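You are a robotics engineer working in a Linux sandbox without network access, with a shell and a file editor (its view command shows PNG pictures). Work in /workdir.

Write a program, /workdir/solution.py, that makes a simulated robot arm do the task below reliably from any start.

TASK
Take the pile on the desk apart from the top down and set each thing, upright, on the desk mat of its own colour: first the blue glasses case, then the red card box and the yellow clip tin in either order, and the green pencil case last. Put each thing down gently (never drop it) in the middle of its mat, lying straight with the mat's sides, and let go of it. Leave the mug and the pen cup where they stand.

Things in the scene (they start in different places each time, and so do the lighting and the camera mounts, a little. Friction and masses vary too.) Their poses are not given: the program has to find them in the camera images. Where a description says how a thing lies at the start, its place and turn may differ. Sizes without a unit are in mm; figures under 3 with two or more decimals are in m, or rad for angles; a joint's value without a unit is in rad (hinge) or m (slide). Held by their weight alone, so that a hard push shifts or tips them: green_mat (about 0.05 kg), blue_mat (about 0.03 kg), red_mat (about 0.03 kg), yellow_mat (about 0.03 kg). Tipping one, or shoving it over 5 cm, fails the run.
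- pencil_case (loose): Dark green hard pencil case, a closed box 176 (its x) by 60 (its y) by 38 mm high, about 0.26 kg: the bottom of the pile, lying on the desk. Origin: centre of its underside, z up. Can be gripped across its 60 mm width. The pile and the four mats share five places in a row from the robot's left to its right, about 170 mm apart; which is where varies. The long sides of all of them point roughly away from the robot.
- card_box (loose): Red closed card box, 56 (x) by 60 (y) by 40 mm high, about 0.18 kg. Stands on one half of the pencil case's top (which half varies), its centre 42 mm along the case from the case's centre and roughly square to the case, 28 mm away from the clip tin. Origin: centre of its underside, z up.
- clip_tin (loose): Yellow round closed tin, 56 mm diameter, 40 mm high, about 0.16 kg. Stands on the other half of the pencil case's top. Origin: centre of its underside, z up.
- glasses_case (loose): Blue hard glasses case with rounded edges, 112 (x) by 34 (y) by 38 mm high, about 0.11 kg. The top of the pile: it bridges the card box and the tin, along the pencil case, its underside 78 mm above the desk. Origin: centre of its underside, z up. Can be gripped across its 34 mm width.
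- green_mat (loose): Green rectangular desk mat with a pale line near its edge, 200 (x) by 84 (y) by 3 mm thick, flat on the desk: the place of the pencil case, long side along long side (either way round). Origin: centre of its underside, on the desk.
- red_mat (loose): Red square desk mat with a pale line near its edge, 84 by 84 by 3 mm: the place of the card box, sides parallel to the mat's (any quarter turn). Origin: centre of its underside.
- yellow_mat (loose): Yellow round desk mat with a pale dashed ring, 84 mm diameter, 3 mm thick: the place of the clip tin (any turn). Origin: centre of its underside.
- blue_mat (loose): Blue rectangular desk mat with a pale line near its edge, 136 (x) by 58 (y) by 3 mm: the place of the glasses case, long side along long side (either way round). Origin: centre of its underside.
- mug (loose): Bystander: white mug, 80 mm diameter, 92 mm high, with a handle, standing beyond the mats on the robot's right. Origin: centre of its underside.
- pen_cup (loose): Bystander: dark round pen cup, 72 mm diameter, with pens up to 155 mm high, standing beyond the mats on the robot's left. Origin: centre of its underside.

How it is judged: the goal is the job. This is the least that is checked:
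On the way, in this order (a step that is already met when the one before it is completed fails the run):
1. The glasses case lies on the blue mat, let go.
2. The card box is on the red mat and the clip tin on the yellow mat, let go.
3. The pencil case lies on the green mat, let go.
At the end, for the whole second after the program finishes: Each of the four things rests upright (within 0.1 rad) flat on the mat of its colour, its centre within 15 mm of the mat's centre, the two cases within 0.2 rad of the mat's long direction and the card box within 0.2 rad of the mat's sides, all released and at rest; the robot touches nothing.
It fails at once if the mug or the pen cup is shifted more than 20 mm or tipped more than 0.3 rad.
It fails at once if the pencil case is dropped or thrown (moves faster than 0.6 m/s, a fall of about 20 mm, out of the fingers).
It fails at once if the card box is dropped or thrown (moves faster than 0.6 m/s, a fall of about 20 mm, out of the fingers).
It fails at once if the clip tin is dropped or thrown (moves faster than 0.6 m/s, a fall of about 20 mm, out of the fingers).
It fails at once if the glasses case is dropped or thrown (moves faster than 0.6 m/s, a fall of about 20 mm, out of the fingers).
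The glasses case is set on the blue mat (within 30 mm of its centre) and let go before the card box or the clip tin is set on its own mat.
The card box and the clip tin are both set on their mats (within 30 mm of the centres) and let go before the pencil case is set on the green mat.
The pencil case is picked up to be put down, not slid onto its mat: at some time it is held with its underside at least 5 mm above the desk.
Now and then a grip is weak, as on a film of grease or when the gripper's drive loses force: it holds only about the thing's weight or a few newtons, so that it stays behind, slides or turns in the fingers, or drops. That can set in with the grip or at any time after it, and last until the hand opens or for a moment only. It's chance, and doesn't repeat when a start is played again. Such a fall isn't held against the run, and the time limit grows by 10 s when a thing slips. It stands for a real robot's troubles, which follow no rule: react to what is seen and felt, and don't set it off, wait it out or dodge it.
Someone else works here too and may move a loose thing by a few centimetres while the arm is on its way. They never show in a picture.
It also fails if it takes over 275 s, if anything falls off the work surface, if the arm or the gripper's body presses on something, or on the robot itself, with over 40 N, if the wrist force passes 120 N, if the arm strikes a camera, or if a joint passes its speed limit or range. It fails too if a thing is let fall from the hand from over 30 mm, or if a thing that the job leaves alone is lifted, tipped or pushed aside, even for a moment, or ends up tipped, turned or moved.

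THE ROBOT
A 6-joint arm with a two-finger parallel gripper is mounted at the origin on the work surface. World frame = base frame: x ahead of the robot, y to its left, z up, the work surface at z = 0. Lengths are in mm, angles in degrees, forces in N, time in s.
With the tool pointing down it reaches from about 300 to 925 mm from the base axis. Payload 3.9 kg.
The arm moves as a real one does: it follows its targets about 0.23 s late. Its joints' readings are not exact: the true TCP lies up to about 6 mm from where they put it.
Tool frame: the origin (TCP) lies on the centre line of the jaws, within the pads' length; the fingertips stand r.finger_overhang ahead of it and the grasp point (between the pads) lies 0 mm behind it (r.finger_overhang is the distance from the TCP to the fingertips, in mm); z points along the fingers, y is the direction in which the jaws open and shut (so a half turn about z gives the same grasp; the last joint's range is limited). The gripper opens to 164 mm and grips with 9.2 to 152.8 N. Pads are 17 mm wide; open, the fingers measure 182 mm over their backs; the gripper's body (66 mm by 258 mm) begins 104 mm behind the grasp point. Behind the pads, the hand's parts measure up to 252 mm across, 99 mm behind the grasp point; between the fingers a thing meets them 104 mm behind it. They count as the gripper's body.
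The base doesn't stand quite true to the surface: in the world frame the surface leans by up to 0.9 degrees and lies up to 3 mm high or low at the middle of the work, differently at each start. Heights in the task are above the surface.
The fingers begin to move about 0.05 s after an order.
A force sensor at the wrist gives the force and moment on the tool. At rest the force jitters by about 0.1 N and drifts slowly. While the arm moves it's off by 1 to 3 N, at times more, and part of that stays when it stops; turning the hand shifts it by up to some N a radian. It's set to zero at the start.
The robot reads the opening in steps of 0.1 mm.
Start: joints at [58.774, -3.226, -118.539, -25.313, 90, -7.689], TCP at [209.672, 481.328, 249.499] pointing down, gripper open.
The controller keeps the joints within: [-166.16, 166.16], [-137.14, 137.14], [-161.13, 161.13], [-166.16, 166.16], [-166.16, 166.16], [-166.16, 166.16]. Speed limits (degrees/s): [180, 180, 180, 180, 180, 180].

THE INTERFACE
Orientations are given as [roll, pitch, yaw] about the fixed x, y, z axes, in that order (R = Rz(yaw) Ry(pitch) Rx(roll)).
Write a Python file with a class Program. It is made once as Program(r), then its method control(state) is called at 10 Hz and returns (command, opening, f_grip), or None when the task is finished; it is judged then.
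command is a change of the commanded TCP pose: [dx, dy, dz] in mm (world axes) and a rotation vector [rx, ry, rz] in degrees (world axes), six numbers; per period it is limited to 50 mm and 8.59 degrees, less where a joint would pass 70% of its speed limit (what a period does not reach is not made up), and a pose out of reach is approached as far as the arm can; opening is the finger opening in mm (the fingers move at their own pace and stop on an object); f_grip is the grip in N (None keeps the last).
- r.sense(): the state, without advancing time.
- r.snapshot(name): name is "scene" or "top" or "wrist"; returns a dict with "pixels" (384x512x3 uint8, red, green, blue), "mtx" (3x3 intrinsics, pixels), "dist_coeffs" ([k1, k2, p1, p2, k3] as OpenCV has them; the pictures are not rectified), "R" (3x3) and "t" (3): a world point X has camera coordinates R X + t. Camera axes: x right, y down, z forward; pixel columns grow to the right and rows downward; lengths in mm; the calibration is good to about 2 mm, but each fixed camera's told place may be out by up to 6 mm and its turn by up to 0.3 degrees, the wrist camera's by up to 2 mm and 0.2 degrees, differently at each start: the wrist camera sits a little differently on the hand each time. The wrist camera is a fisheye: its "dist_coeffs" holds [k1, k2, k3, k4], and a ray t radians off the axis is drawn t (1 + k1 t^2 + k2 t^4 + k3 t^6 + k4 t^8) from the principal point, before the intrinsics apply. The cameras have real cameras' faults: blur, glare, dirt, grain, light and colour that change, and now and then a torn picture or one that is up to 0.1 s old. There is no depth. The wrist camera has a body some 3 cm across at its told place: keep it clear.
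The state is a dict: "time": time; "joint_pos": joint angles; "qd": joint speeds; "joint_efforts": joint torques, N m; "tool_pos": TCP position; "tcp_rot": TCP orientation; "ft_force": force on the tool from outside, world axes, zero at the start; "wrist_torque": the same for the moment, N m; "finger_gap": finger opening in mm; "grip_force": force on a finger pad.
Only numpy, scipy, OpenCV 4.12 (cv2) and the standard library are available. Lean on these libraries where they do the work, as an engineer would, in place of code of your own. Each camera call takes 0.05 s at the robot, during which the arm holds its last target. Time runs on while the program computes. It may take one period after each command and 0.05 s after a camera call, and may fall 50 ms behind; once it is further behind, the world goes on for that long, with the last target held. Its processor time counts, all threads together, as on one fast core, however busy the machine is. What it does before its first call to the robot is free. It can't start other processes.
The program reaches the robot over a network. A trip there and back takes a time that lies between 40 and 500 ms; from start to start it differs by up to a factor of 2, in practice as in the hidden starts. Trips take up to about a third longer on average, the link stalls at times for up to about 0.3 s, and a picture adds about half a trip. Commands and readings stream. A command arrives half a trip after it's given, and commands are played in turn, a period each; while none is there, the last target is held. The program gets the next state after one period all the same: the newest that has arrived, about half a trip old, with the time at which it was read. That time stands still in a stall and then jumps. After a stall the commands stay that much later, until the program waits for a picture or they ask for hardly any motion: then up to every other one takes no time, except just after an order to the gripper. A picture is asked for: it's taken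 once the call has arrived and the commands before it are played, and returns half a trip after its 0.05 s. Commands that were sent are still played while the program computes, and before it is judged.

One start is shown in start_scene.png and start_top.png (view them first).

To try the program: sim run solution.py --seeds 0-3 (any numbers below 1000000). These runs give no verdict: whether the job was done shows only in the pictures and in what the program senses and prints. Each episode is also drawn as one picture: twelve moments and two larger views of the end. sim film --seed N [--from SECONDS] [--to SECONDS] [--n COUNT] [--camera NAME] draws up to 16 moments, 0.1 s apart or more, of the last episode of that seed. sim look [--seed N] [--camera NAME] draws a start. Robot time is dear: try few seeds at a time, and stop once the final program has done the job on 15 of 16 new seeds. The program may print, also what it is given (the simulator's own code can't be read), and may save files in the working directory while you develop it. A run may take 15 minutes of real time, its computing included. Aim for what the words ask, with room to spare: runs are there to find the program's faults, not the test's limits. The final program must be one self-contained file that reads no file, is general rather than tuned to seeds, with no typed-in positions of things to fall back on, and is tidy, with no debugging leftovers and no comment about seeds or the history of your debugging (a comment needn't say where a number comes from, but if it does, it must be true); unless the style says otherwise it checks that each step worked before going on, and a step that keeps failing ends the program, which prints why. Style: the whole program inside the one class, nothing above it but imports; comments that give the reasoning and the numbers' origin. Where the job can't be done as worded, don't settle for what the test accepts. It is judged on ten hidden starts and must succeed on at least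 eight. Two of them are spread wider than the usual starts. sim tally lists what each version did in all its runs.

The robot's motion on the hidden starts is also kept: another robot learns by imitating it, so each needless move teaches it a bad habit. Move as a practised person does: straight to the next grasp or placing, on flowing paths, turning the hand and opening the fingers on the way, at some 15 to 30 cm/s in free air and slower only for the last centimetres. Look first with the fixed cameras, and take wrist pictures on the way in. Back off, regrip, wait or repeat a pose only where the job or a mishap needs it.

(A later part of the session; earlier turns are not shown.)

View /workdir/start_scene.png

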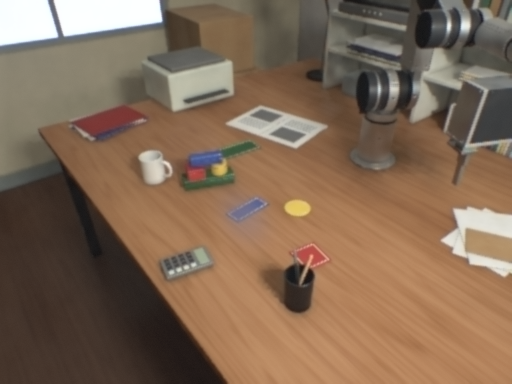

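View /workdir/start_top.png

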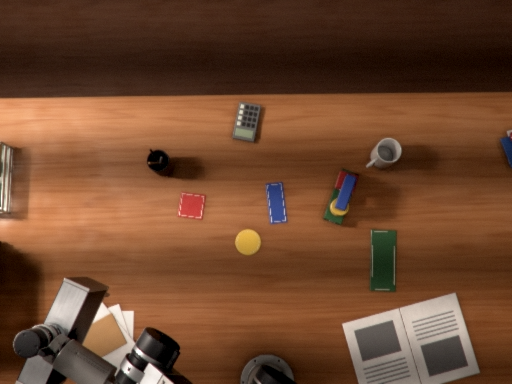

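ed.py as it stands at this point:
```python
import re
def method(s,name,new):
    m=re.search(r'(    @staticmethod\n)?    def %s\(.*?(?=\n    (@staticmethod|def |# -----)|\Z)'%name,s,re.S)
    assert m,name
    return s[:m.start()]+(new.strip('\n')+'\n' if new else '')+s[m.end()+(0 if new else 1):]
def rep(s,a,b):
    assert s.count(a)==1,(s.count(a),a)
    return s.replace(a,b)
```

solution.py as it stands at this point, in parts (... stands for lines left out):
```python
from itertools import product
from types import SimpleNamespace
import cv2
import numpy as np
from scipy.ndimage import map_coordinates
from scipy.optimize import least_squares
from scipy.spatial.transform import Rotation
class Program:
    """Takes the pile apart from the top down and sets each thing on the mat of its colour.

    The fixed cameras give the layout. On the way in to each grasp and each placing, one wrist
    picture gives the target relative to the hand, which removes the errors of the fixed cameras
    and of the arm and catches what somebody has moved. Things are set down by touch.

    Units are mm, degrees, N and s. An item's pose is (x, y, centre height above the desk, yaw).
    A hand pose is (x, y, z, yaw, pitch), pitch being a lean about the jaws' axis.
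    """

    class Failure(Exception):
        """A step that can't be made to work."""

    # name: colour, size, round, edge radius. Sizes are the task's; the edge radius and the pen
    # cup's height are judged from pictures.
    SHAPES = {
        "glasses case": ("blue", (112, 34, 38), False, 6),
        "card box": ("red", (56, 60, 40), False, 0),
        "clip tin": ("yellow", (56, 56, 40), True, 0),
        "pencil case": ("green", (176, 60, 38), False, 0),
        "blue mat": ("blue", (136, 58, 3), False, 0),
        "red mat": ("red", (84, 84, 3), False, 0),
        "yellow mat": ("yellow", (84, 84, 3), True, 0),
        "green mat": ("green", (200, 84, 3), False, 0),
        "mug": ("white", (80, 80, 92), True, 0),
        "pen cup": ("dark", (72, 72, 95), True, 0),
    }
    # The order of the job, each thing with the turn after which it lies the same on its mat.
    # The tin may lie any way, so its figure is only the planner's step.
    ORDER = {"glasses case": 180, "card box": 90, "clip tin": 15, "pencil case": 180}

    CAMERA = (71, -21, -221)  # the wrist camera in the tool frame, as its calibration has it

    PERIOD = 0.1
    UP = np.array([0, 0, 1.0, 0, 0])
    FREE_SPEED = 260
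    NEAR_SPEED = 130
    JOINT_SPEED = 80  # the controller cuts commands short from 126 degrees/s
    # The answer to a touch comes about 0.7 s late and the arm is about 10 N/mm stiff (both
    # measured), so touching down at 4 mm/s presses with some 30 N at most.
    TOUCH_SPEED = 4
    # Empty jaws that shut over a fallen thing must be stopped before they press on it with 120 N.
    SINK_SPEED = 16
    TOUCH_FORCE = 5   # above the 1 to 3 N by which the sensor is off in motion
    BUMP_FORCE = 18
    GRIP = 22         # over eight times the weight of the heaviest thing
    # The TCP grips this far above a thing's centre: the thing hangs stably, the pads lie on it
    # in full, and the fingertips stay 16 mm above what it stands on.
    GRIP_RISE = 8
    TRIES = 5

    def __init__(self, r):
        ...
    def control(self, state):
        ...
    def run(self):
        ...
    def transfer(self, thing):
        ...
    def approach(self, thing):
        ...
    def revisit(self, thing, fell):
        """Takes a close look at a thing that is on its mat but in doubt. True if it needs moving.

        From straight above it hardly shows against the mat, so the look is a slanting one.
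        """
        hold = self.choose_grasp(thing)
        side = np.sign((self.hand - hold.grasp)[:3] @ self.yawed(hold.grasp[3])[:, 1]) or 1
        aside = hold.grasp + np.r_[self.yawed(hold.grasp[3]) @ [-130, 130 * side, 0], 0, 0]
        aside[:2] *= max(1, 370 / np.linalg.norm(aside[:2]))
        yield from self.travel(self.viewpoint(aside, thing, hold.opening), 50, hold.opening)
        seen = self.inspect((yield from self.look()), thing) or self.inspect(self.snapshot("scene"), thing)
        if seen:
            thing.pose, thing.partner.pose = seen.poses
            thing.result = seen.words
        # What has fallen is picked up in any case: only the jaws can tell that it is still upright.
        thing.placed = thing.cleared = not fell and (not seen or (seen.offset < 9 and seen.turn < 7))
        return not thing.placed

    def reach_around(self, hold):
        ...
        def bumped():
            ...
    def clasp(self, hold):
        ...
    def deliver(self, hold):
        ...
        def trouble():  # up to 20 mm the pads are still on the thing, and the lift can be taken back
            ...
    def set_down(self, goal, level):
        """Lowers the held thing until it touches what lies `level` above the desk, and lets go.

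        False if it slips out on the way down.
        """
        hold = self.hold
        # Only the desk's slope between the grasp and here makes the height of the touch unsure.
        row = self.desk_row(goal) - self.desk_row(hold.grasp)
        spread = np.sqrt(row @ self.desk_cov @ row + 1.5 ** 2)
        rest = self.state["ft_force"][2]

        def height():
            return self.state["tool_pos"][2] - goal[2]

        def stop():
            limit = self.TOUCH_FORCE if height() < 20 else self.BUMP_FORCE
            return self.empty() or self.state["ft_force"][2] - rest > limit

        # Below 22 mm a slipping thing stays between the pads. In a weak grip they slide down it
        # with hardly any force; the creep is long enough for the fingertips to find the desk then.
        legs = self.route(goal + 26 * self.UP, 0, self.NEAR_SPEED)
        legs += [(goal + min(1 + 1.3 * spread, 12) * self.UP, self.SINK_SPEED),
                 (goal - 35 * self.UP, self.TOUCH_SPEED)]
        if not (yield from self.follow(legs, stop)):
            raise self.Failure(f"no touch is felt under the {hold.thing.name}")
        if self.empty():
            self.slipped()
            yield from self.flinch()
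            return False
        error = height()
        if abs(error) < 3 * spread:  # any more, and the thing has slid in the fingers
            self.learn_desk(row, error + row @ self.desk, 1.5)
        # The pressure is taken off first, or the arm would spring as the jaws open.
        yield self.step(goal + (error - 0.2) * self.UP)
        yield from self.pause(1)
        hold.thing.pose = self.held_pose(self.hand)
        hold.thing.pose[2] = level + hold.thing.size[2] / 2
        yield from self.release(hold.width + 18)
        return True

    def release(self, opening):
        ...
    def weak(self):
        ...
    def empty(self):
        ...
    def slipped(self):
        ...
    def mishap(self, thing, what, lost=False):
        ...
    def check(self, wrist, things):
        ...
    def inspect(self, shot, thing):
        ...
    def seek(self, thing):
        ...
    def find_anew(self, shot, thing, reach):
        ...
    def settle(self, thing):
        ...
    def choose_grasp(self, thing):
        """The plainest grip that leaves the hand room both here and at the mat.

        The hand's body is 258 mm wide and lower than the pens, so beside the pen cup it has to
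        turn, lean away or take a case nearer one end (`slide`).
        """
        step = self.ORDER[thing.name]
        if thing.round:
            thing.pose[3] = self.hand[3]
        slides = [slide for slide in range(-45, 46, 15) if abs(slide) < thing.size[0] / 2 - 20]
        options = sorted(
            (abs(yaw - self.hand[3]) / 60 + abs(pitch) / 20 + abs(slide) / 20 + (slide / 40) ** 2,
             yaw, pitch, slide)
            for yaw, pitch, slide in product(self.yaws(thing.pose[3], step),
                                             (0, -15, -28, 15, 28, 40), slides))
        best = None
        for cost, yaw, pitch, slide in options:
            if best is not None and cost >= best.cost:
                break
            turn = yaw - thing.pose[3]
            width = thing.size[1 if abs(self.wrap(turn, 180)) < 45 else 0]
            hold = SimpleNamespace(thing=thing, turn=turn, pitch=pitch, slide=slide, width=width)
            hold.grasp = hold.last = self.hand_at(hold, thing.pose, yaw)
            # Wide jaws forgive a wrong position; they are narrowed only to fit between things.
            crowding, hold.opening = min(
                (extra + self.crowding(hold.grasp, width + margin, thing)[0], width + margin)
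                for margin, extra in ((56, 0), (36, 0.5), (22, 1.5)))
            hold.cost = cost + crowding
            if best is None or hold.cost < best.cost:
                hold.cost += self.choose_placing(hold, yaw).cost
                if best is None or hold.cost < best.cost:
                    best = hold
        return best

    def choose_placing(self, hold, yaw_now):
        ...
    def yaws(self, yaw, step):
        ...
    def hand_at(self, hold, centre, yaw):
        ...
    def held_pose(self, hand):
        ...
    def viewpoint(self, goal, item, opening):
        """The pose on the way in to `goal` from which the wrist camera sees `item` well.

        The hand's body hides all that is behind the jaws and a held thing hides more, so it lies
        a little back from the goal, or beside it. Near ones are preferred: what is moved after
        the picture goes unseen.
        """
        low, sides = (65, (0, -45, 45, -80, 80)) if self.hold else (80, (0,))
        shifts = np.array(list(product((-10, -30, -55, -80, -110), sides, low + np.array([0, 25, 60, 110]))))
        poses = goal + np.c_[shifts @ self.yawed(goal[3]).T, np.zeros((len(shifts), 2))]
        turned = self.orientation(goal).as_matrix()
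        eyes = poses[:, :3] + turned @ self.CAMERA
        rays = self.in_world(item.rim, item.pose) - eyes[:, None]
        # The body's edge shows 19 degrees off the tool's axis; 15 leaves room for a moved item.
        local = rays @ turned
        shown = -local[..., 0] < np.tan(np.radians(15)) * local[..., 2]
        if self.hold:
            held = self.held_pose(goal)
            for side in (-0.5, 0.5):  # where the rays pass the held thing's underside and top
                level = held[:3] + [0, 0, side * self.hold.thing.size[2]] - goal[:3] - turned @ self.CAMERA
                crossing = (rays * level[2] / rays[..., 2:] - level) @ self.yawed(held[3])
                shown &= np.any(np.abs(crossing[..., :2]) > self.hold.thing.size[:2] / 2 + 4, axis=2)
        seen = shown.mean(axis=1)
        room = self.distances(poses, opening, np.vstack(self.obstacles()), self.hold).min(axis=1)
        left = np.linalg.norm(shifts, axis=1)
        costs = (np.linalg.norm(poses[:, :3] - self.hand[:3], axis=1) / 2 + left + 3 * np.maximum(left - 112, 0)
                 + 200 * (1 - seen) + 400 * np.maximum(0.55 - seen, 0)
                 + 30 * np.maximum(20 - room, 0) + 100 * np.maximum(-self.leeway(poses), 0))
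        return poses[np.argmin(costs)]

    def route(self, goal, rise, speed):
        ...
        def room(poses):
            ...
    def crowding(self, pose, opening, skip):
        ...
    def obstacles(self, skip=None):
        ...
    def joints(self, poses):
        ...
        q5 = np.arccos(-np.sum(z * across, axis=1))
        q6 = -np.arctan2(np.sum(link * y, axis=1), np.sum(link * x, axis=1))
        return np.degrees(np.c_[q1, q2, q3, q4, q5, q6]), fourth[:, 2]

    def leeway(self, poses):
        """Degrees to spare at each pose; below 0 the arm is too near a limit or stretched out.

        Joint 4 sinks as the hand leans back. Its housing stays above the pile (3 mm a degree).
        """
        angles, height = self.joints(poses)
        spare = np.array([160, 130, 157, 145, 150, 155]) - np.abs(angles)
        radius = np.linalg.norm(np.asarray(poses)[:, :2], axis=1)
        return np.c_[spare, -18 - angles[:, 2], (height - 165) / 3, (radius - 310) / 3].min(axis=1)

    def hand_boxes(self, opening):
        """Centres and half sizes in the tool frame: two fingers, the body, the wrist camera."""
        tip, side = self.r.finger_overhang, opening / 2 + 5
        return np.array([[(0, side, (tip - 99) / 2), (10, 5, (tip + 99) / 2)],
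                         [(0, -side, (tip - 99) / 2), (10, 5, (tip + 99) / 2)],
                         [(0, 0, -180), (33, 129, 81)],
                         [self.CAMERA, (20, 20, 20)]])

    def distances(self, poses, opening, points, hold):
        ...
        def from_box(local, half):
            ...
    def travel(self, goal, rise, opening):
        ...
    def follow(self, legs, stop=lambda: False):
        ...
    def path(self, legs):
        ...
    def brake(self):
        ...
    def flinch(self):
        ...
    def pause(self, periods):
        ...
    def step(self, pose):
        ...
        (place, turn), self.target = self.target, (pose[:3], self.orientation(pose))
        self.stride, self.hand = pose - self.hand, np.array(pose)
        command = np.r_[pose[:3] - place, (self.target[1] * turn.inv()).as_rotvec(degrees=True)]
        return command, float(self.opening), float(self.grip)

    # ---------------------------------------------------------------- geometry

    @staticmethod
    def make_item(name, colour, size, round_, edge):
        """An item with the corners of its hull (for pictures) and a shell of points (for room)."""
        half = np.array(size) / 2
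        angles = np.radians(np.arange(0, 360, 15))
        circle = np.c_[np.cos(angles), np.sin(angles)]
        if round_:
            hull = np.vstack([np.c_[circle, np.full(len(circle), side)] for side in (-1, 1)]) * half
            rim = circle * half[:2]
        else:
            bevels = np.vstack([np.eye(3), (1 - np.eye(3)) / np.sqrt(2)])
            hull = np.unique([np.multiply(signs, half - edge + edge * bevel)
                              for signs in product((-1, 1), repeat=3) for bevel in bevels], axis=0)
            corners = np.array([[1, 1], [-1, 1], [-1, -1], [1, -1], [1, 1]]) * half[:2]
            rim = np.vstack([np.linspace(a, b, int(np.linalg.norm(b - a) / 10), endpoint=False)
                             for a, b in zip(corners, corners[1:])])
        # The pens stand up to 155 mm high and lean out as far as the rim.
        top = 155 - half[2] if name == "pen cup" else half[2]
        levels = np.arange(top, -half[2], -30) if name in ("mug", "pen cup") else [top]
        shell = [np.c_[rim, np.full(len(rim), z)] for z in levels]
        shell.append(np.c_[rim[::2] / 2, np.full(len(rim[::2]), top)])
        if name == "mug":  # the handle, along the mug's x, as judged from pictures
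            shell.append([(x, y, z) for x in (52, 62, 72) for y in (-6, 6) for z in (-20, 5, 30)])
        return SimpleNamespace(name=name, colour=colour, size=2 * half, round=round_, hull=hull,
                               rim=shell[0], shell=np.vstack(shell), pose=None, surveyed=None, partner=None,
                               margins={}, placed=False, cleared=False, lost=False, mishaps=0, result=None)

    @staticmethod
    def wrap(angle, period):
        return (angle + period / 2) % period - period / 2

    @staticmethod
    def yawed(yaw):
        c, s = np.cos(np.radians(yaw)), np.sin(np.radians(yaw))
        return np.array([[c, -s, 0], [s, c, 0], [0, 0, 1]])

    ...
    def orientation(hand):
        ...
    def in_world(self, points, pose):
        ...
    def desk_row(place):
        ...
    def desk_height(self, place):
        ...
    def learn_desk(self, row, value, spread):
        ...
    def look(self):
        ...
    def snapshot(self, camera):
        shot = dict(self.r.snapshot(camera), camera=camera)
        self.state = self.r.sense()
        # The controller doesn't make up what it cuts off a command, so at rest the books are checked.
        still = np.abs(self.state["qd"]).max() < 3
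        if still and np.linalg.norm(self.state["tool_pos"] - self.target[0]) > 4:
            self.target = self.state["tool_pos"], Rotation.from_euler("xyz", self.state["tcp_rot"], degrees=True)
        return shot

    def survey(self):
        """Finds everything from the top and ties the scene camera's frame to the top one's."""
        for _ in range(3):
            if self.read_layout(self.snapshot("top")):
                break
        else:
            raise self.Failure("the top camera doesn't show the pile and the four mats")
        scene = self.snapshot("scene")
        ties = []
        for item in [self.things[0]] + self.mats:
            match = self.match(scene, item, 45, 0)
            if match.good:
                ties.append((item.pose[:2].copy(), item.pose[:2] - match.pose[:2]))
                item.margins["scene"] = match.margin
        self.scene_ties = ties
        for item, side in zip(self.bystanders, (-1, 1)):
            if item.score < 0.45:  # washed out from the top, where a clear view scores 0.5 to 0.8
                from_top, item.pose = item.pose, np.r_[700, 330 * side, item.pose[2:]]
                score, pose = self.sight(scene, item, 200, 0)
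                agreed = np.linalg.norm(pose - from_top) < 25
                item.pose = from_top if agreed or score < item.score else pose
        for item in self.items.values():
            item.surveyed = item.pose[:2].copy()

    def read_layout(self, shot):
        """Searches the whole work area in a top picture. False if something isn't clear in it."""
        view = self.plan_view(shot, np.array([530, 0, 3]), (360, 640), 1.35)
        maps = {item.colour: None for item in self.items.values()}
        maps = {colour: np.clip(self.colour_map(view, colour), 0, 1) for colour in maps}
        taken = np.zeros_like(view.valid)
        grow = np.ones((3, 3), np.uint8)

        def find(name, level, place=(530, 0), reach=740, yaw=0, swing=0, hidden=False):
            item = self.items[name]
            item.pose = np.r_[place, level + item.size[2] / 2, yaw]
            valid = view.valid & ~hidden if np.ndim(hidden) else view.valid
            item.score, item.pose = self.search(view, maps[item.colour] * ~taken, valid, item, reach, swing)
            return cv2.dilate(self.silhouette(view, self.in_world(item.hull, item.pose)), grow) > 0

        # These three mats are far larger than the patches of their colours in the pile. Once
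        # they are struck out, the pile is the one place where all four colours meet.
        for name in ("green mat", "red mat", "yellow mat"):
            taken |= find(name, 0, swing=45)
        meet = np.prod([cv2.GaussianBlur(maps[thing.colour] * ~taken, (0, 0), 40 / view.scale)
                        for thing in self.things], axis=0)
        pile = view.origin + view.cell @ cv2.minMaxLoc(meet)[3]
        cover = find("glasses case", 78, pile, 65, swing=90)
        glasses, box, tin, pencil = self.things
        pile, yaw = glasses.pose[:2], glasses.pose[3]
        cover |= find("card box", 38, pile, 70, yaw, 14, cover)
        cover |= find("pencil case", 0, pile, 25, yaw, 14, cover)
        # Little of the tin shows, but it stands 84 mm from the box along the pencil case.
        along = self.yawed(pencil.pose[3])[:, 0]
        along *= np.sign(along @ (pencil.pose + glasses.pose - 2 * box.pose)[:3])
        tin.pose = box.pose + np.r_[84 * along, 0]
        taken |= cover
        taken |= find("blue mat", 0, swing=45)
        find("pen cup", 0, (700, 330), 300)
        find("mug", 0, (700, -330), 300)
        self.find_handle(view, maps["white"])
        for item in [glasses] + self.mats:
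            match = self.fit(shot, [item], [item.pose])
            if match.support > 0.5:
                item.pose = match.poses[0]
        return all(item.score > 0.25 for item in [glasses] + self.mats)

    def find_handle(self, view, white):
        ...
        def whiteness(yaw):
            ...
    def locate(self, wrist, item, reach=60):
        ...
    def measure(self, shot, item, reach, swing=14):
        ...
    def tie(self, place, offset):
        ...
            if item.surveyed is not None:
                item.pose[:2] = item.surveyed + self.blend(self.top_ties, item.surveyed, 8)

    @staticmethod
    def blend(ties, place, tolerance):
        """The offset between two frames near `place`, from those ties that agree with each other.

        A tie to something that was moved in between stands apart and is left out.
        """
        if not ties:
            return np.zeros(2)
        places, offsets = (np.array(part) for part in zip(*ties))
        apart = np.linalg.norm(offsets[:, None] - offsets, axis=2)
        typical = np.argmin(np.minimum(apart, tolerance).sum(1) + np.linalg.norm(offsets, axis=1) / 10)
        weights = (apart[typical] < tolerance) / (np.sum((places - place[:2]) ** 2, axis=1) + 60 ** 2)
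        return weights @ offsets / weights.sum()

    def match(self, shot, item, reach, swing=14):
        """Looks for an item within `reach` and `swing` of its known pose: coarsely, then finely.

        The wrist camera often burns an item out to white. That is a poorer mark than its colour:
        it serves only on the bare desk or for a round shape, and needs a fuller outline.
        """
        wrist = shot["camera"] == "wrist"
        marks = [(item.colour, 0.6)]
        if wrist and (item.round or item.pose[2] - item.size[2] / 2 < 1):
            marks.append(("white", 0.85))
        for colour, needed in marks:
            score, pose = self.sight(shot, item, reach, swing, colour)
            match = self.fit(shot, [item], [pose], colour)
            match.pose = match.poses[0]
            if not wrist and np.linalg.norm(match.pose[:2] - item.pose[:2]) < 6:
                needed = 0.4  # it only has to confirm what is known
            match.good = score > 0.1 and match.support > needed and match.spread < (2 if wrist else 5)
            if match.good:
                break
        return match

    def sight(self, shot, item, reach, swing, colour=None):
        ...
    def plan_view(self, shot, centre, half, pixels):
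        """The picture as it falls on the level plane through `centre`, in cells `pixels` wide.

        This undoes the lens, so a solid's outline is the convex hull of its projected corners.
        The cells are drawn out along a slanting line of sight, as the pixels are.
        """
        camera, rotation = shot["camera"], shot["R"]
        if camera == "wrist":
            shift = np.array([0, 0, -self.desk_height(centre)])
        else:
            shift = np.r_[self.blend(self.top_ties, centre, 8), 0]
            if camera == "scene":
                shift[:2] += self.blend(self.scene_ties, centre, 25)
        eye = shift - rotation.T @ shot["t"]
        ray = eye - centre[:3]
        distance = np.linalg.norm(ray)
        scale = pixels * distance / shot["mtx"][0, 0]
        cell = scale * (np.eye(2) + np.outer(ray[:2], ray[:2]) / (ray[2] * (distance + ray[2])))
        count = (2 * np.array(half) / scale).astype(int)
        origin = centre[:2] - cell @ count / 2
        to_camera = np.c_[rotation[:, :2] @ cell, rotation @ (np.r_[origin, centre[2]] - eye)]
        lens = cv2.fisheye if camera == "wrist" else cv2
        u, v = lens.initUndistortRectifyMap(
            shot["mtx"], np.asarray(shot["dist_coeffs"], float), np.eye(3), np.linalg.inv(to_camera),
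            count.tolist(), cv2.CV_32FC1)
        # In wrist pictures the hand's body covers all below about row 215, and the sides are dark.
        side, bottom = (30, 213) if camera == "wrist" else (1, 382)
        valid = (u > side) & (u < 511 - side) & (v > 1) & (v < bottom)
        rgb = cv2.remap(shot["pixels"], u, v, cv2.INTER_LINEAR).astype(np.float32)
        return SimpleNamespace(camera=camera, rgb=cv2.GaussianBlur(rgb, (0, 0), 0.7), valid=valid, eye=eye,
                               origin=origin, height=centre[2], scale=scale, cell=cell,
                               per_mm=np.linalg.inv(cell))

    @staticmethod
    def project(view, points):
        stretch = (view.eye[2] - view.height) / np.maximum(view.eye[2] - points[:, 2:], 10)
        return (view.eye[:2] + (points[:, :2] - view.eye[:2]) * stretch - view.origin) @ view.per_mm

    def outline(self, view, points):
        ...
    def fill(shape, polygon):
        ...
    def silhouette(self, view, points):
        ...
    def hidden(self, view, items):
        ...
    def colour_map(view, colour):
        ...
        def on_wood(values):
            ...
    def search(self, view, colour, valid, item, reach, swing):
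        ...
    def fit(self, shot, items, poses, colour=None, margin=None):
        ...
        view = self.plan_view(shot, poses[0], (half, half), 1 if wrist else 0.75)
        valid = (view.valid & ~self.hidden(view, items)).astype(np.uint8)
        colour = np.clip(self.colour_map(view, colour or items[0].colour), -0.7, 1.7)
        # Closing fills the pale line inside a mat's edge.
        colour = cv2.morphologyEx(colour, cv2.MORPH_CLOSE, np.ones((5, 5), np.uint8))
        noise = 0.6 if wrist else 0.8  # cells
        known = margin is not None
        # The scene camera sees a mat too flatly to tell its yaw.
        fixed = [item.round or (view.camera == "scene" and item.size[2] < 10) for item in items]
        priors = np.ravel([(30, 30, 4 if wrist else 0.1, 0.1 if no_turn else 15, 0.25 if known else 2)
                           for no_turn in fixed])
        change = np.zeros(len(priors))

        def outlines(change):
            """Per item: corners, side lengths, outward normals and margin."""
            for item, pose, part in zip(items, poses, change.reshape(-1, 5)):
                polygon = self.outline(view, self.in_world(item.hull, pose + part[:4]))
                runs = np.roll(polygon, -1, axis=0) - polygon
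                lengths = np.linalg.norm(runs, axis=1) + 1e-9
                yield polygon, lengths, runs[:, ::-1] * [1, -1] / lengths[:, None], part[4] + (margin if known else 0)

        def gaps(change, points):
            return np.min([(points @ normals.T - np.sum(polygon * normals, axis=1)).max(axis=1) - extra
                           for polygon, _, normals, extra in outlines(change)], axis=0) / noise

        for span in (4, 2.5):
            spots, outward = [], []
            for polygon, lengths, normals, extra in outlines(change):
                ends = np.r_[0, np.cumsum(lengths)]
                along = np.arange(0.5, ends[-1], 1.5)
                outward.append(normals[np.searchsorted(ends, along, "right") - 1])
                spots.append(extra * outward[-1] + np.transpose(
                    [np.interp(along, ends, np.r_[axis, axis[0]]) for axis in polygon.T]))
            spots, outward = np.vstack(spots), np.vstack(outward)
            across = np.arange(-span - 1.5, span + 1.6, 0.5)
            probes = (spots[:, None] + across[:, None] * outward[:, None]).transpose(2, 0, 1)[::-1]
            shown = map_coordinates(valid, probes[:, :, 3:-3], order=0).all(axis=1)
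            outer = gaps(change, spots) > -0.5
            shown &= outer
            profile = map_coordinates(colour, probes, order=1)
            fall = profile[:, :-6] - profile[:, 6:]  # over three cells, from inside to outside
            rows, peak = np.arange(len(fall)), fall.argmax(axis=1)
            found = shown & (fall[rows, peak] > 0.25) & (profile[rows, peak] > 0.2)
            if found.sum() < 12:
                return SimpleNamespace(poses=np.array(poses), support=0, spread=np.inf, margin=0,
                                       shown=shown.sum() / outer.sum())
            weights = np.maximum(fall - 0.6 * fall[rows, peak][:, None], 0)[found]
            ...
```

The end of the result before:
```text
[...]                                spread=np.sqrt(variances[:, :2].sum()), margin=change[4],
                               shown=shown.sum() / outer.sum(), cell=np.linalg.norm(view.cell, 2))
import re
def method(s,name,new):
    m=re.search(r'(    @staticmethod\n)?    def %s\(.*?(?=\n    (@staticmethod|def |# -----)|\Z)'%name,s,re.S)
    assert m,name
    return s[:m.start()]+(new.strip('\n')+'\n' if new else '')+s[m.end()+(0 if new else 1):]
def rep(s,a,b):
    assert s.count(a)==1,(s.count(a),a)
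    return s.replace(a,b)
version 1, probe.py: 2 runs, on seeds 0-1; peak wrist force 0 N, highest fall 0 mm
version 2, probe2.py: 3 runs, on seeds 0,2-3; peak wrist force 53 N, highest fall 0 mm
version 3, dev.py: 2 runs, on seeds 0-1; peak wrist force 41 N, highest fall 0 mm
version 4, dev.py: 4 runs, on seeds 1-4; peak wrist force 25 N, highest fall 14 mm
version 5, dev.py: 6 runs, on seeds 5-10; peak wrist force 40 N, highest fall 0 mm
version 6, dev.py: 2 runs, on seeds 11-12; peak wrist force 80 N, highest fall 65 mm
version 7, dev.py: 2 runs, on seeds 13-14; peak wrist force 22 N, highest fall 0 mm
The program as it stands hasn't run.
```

```bash
cd /workdir && cp solution.py bak_pre_tidy.py && cat > e30.py <<'EOF'
from ed import *
s=open('solution.py').read()
s=rep(s,'''    Units are mm, degrees, N and s. An item's pose is (x, y, centre height above the desk, yaw).
    A hand pose is (x, y, z, yaw, pitch), pitch being a lean about the jaws' axis.
''','''    Units are mm, degrees, N and s. An item's pose is (x, y, centre height above the desk, yaw).
    A hand pose is (x, y, z, yaw, pitch), pitch being a lean about the jaws' axis. The steps are
    generators that yield one command per period.
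''')
s=rep(s,'''    CAMERA = (71, -21, -221)  # the wrist camera in the tool frame, as its calibration has it

    PERIOD = 0.1
    UP = np.array([0, 0, 1.0, 0, 0])
    FREE_SPEED = 260
    NEAR_SPEED = 130
''','''    CAMERA = (71, -21, -221)  # the wrist camera in the tool frame, as its calibration has it
    # The middle and half size of the part of the desk that is searched: about what the top camera
    # shows of it. The task puts the mug in its far right and the pen cup in its far left.
    MIDDLE, AREA = np.array([530, 0]), (360, 640)

    PERIOD = 0.1
    UP = np.array([0, 0, 1.0, 0, 0])
    FREE_SPEED = 260  # within the 150 to 300 mm/s that the task asks for in free air
    NEAR_SPEED = 130  # between the things
''')
s=rep(s,'''    BUMP_FORCE = 18
''','''    BUMP_FORCE = 18   # the same for fast moves, in which it is off by more
''')
s=rep(s,'''    TRIES = 5
''','''    TRIES = 5  # mishaps with one thing before the program gives up
''')
s=rep(s,'''        # Below 22 mm a slipping thing stays between the pads. In a weak grip they slide down it
        # with hardly any force; the creep is long enough for the fingertips to find the desk then.
''','''        # The last 26 mm are slow: a thing that slips there may still lie under the shutting jaws.
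        # In a weak grip the pads slide down it with hardly any force; the creep is long enough
        # for the fingertips to find the desk then.
''')
s=rep(s,'''            thing.pose, thing.partner.pose = seen.poses
''','''            thing.pose, thing.partner.pose = seen.poses.copy()
''')
s=rep(s,'''        thing.placed = thing.cleared = not fell and (not seen or (seen.offset < 9 and seen.turn < 7))
''','''        # Otherwise it stays if it is within six tenths of the 15 mm and 11.5 degrees allowed.
        thing.placed = thing.cleared = not fell and (not seen or (seen.offset < 9 and seen.turn < 7))
''')
s=rep(s,'''        turn, lean away or take a case nearer one end (`slide`).
''','''        turn, lean away or take a case nearer one end (`slide`). The costs are a judgement: a turn
        of 60 degrees counts as much as a lean of 20 degrees or a grip about 17 mm off centre.
''')
s=rep(s,'''        left = np.linalg.norm(shifts, axis=1)
        costs = (np.linalg.norm(poses[:, :3] - self.hand[:3], axis=1) / 2 + left + 3 * np.maximum(left - 112, 0)
                 + 200 * (1 - seen) + 400 * np.maximum(0.55 - seen, 0)
                 + 30 * np.maximum(20 - room, 0) + 100 * np.maximum(-self.leeway(poses), 0))
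''','''        # Costs in mm of way: the way there and on, the part of the rim not seen, and lack of room.
        there, on = np.linalg.norm(poses[:, :3] - self.hand[:3], axis=1), np.linalg.norm(shifts, axis=1)
        costs = (there / 2 + on + 3 * np.maximum(on - 112, 0)
                 + 200 * (1 - seen) + 400 * np.maximum(0.55 - seen, 0)
                 + 30 * np.maximum(20 - room, 0) + 100 * np.maximum(-self.leeway(poses), 0))
''')
s=rep(s,'''        Joint 4 sinks as the hand leans back. Its housing stays above the pile (3 mm a degree).
''','''        The limits lie 4 to 21 degrees inside the controller's. Joint 4 sinks as the hand leans
        back and has to stay above the pile, and the TCP outside the arm's inner reach of about
        300 mm; for these two, 3 mm count as a degree.
''')
s=rep(s,'''        """Centres and half sizes in the tool frame: two fingers, the body, the wrist camera."""
''','''        """Centres and half sizes in the tool frame: two fingers, the body, the wrist camera.

        They are the task's measures, rounded up.
        """
''')
s=rep(s,'''        return SimpleNamespace(name=name, colour=colour, size=2 * half, round=round_, hull=hull,
                               rim=shell[0], shell=np.vstack(shell), pose=None, surveyed=None, partner=None,
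                               margins={}, placed=False, cleared=False, lost=False, mishaps=0, result=None)
''','''        return SimpleNamespace(
            name=name, colour=colour, size=2 * half, round=round_,
            hull=hull, rim=shell[0], shell=np.vstack(shell), pose=None,
            partner=None,   # a thing's mat, a mat's thing
            score=0,        # how clearly the top camera showed it
            surveyed=None,  # where that was, as long as nothing better is known
            margins={},     # per camera, by how much blur widens its outline
            placed=False,
            cleared=False,  # a second, close look has borne its placing out
            lost=False, mishaps=0, result=None)
''')
s=rep(s,'''    @staticmethod
    def desk_row(place):
        return np.array([1, place[0] - 530, place[1]])  # the work's middle is about 530 ahead
''','''    def desk_row(self, place):
        return np.r_[1, place[:2] - self.MIDDLE]
''')
s=rep(s,'''            self.target = self.state["tool_pos"], Rotation.from_euler("xyz", self.state["tcp_rot"], degrees=True)
''','''            turn = Rotation.from_euler("xyz", self.state["tcp_rot"], degrees=True)
            self.target = self.state["tool_pos"], turn
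''')
s=rep(s,'''                from_top, item.pose = item.pose, np.r_[700, 330 * side, item.pose[2:]]
''','''                from_top, item.pose = item.pose, np.r_[self.far_quarter(side), item.pose[2:]]
''')
s=rep(s,'''    def read_layout(self, shot):
''','''    def far_quarter(self, side):
        """The middle of the searched area's far quarter on the left (1) or on the right (-1)."""
        return self.MIDDLE + np.multiply(self.AREA, (0.5, side / 2))

    def read_layout(self, shot):
''')
s=rep(s,'''        view = self.plan_view(shot, np.array([530, 0, 3]), (360, 640), 1.35)
        maps = {item.colour: None for item in self.items.values()}
        maps = {colour: np.clip(self.colour_map(view, colour), 0, 1) for colour in maps}
''','''        view = self.plan_view(shot, np.r_[self.MIDDLE, 3], self.AREA, 1.35)
        maps = {item.colour: np.clip(self.colour_map(view, item.colour), 0, 1)
                for item in self.things + self.bystanders}
''')
s=rep(s,'''        def find(name, level, place=(530, 0), reach=740, yaw=0, swing=0, hidden=False):
''','''        def find(name, level, place=self.MIDDLE, reach=740, yaw=0, swing=0, hidden=False):
''')
s=rep(s,'''        find("pen cup", 0, (700, 330), 300)
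        find("mug", 0, (700, -330), 300)
''','''        find("pen cup", 0, self.far_quarter(1), 300)
        find("mug", 0, self.far_quarter(-1), 300)
''')
s=rep(s,'''        A tie to something that was moved in between stands apart and is left out.
''','''        A tie to something that was moved in between stands apart by more than `tolerance`, the
        most by which the offset itself changes over the desk, and is left out.
''')
s=rep(s,'''        it serves only on the bare desk or for a round shape, and needs a fuller outline.
''','''        it serves only on the bare desk or for a round shape, and needs a fuller outline. The
        shares of the outline that are needed are chosen from pictures in many lights.
''')
s=rep(s,'''        # The scene camera sees a mat too flatly to tell its yaw.
        fixed =''','''        # The priors say how far each unknown may stray. Only the wrist camera is near enough to tell
        # a height, and the scene camera sees a mat too flatly to tell its yaw.
        fixed =''')
s=rep(s,'''                yield polygon, lengths, runs[:, ::-1] * [1, -1] / lengths[:, None], part[4] + (margin if known else 0)
''','''                yield polygon, lengths, runs[:, ::-1] * [1, -1] / lengths[:, None], part[4] + (margin or 0)
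''')
s=rep(s,'''                return SimpleNamespace(poses=np.array(poses), support=0, spread=np.inf, margin=0,
                                       shown=shown.sum() / outer.sum())
''','''                return SimpleNamespace(poses=np.array(poses), support=0, spread=np.inf, margin=0,
                                       shown=shown.sum() / max(outer.sum(), 1))
''')
open('solution.py','w').write(s)
EOF
python3 e30.py && awk 'length>110{print FILENAME": "FNR": "length}' solution.py; python3 -m pyflakes solution.py 2>&1 | head; time OMP_NUM_THREADS=1 python3 fake.py 2>&1 | tail -50
```

```text
Done. glasses case: set down by touch, not seen since; card box: set down by touch, not seen since; clip tin: set down by touch, not seen since; pencil case: set down by touch, not seen since
17 True {'clip ti': 0} T 42 len 3910 zmax 146 by 48 th 20 lee 4 qd 43 cpu 0.11 [] 
Done. glasses case: set down by touch, not seen since; card box: set down by touch, not seen since; clip tin: set down by touch, not seen since; pencil case: set down by touch, not seen since
18 True {'clip ti': 0} T 43 len 4308 zmax 146 by 57 th 22 lee 11 qd 45 cpu 0.06 [] 
Done. glasses case: set down by touch, not seen since; card box: set down by touch, not seen since; clip tin: set down by touch, not seen since; pencil case: set down by touch, not seen since
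19 True {'clip ti': 0} T 44 len 4565 zmax 146 by 66 th 32 lee 9 qd 63 cpu 0.06 [] 
Done. glasses case: set down by touch, not seen since; card box: set down by touch, not seen since; clip tin: set down by touch, not seen since; pencil case: set down by touch, not seen since
20 True {'clip ti': 0} T 45 len 4674 zmax 147 by 52 th 24 lee 0 qd 48 cpu 0.05 [] 
Done. glasses case: set down by touch, not seen since; card box: set down by touch, not seen since; clip tin: set down by touch, not seen since; pencil case: set down by touch, not seen since
21 True {'clip ti': 0} T 40 len 3622 zmax 146 by 18 th 23 lee 10 qd 79 cpu 0.10 ['penc yaw -28>11 p0 s-15 o56 c1.5 room 30'] 
Done. glasses case: set down by touch, not seen since; card box: set down by touch, not seen since; clip tin: set down by touch, not seen since; pencil case: set down by touch, not seen since
22 True {'clip ti': 0} T 42 len 3856 zmax 146 by 45 th 28 lee 4 qd 37 cpu 0.06 ['penc yaw 7>-10 p0 s0 o36 c0.8 room 51'] 
Done. glasses case: set down by touch, not seen since; card box: set down by touch, not seen since; clip tin: set down by touch, not seen since; pencil case: set down by touch, not seen since
23 True {'clip ti': 0} T 42 len 3857 zmax 146 by 45 th 33 lee 13 qd 37 cpu 0.08 [] 
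Done. glasses case: set down by touch, not seen since; card box: set down by touch, not seen since; clip tin: set down by touch, not seen since; pencil case: set down by touch, not seen since
24 True {'clip ti': 0, 'green m': 0.39} T 46 len 4873 zmax 146 by 29 th 27 lee 19 qd 35 cpu 0.07 [] 
Done. glasses case: set down by touch, not seen since; card box: set down by touch, not seen since; clip tin: set down by touch, not seen since; pencil case: set down by touch, not seen since
25 True {'clip ti': 0} T 42 len 3883 zmax 146 by 122 th 21 lee 7 qd 68 cpu 0.11 [] 
Done. glasses case: set down by touch, not seen since; card box: set down by touch, not seen since; clip tin: set down by touch, not seen since; pencil case: set down by touch, not seen since
26 True {'clip ti': 0} T 45 len 4701 zmax 146 by 83 th 32 lee 10 qd 40 cpu 0.10 [] 
Done. glasses case: set down by touch, not seen since; card box: set down by touch, not seen since; clip tin: set down by touch, not seen since; pencil case: set down by touch, not seen since
27 True {'clip ti': 0} T 46 len 4808 zmax 146 by 41 th 21 lee 4 qd 39 cpu 0.06 [] 
Done. glasses case: set down by touch, not seen since; card box: set down by touch, not seen since; clip tin: set down by touch, not seen since; pencil case: set down by touch, not seen since
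28 True {'clip ti': 0} T 44 len 4524 zmax 146 by 35 th 21 lee 9 qd 38 cpu 0.06 [] 
Done. glasses case: set down by touch, not seen since; card box: set down by touch, not seen since; clip tin: set down by touch, not seen since; pencil case: set down by touch, not seen since
29 True {'clip ti': 0} T 42 len 3941 zmax 147 by 55 th 19 lee 11 qd 41 cpu 0.08 [] 
Done. glasses case: set down by touch, not seen since; card box: set down by touch, not seen since; clip tin: set down by touch, not seen since; pencil case: set down by touch, not seen since
30 True {'clip ti': 0} T 43 len 4147 zmax 146 by 57 th 27 lee 11 qd 62 cpu 0.13 [] 
Done. glasses case: set down by touch, not seen since; card box: set down by touch, not seen since; clip tin: set down by touch, not seen since; pencil case: set down by touch, not seen since
31 True {'clip ti': 0} T 41 len 3755 zmax 146 by 83 th 30 lee 10 qd 49 cpu 0.09 [] 
Done. glasses case: set down by touch, not seen since; card box: set down by touch, not seen since; clip tin: set down by touch, not seen since; pencil case: set down by touch, not seen since
32 True {'clip ti': 0} T 49 len 5627 zmax 151 by 32 th 35 lee 1 qd 48 cpu 0.19 [] 
Done. glasses case: set down by touch, not seen since; card box: set down by touch, not seen since; clip tin: set down by touch, not seen since; pencil case: set down by touch, not seen since
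33 True {'clip ti': 0} T 42 len 3927 zmax 146 by 108 th 21 lee 5 qd 37 cpu 0.05 [] 
Done. glasses case: set down by touch, not seen since; card box: set down by touch, not seen since; clip tin: set down by touch, not seen since; pencil case: set down by touch, not seen since
34 True {'clip ti': 0} T 42 len 4146 zmax 146 by 32 th 32 lee 15 qd 54 cpu 0.07 ['penc yaw -28>-2 p-15 s0 o56 c1.2 room 34'] 
Done. glasses case: set down by touch, not seen since; card box: set down by touch, not seen since; clip tin: set down by touch, not seen since; pencil case: set down by touch, not seen since
35 True {'clip ti': 0} T 41 len 3732 zmax 146 by 38 th 20 lee 9 qd 44 cpu 0.04 [] 
Done. glasses case: set down by touch, not seen since; card box: set down by touch, not seen since; clip tin: set down by touch, not seen since; pencil case: set down by touch, not seen since
36 True {'clip ti': 0} T 47 len 5336 zmax 150 by 57 th 27 lee 9 qd 53 cpu 0.07 [] 
Done. glasses case: set down by touch, not seen since; card box: set down by touch, not seen since; clip tin: set down by touch, not seen since; pencil case: set down by touch, not seen since
37 True {'clip ti': 0} T 46 len 4891 zmax 146 by 33 th 30 lee 7 qd 42 cpu 0.14 ['glas yaw 10>-4 p-15 s0 o56 c1.0 room 34'] 
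Done. glasses case: set down by touch, not seen since; card box: set down by touch, not seen since; clip tin: set down by touch, not seen since; pencil case: set down by touch, not seen since
38 True {'clip ti': 0} T 41 len 3634 zmax 146 by 69 th 20 lee 7 qd 80 cpu 0.07 [] 
Done. glasses case: set down by touch, not seen since; card box: set down by touch, not seen since; clip tin: set down by touch, not seen since; pencil case: set down by touch, not seen since
39 True {'clip ti': 0} T 48 len 5329 zmax 151 by 43 th 23 lee 5 qd 46 cpu 0.09 [] 
Done. glasses case: set down by touch, not seen since; card box: set down by touch, not seen since; clip tin: set down by touch, not seen since; pencil case: set down by touch, not seen since
40 True {'clip ti': 0} T 46 len 4827 zmax 149 by 41 th 29 lee 11 qd 44 cpu 0.07 [] 
Done. glasses case: set down by touch, not seen since; card box: set down by touch, not seen since; clip tin: set down by touch, not seen since; pencil case: set down by touch, not seen since
41 True {'clip ti': 0} T 43 len 4285 zmax 146 by 50 th 22 lee 10 qd 73 cpu 0.09 [] 

real	1m36.691s
user	1m34.927s
sys	0m1.407s
```

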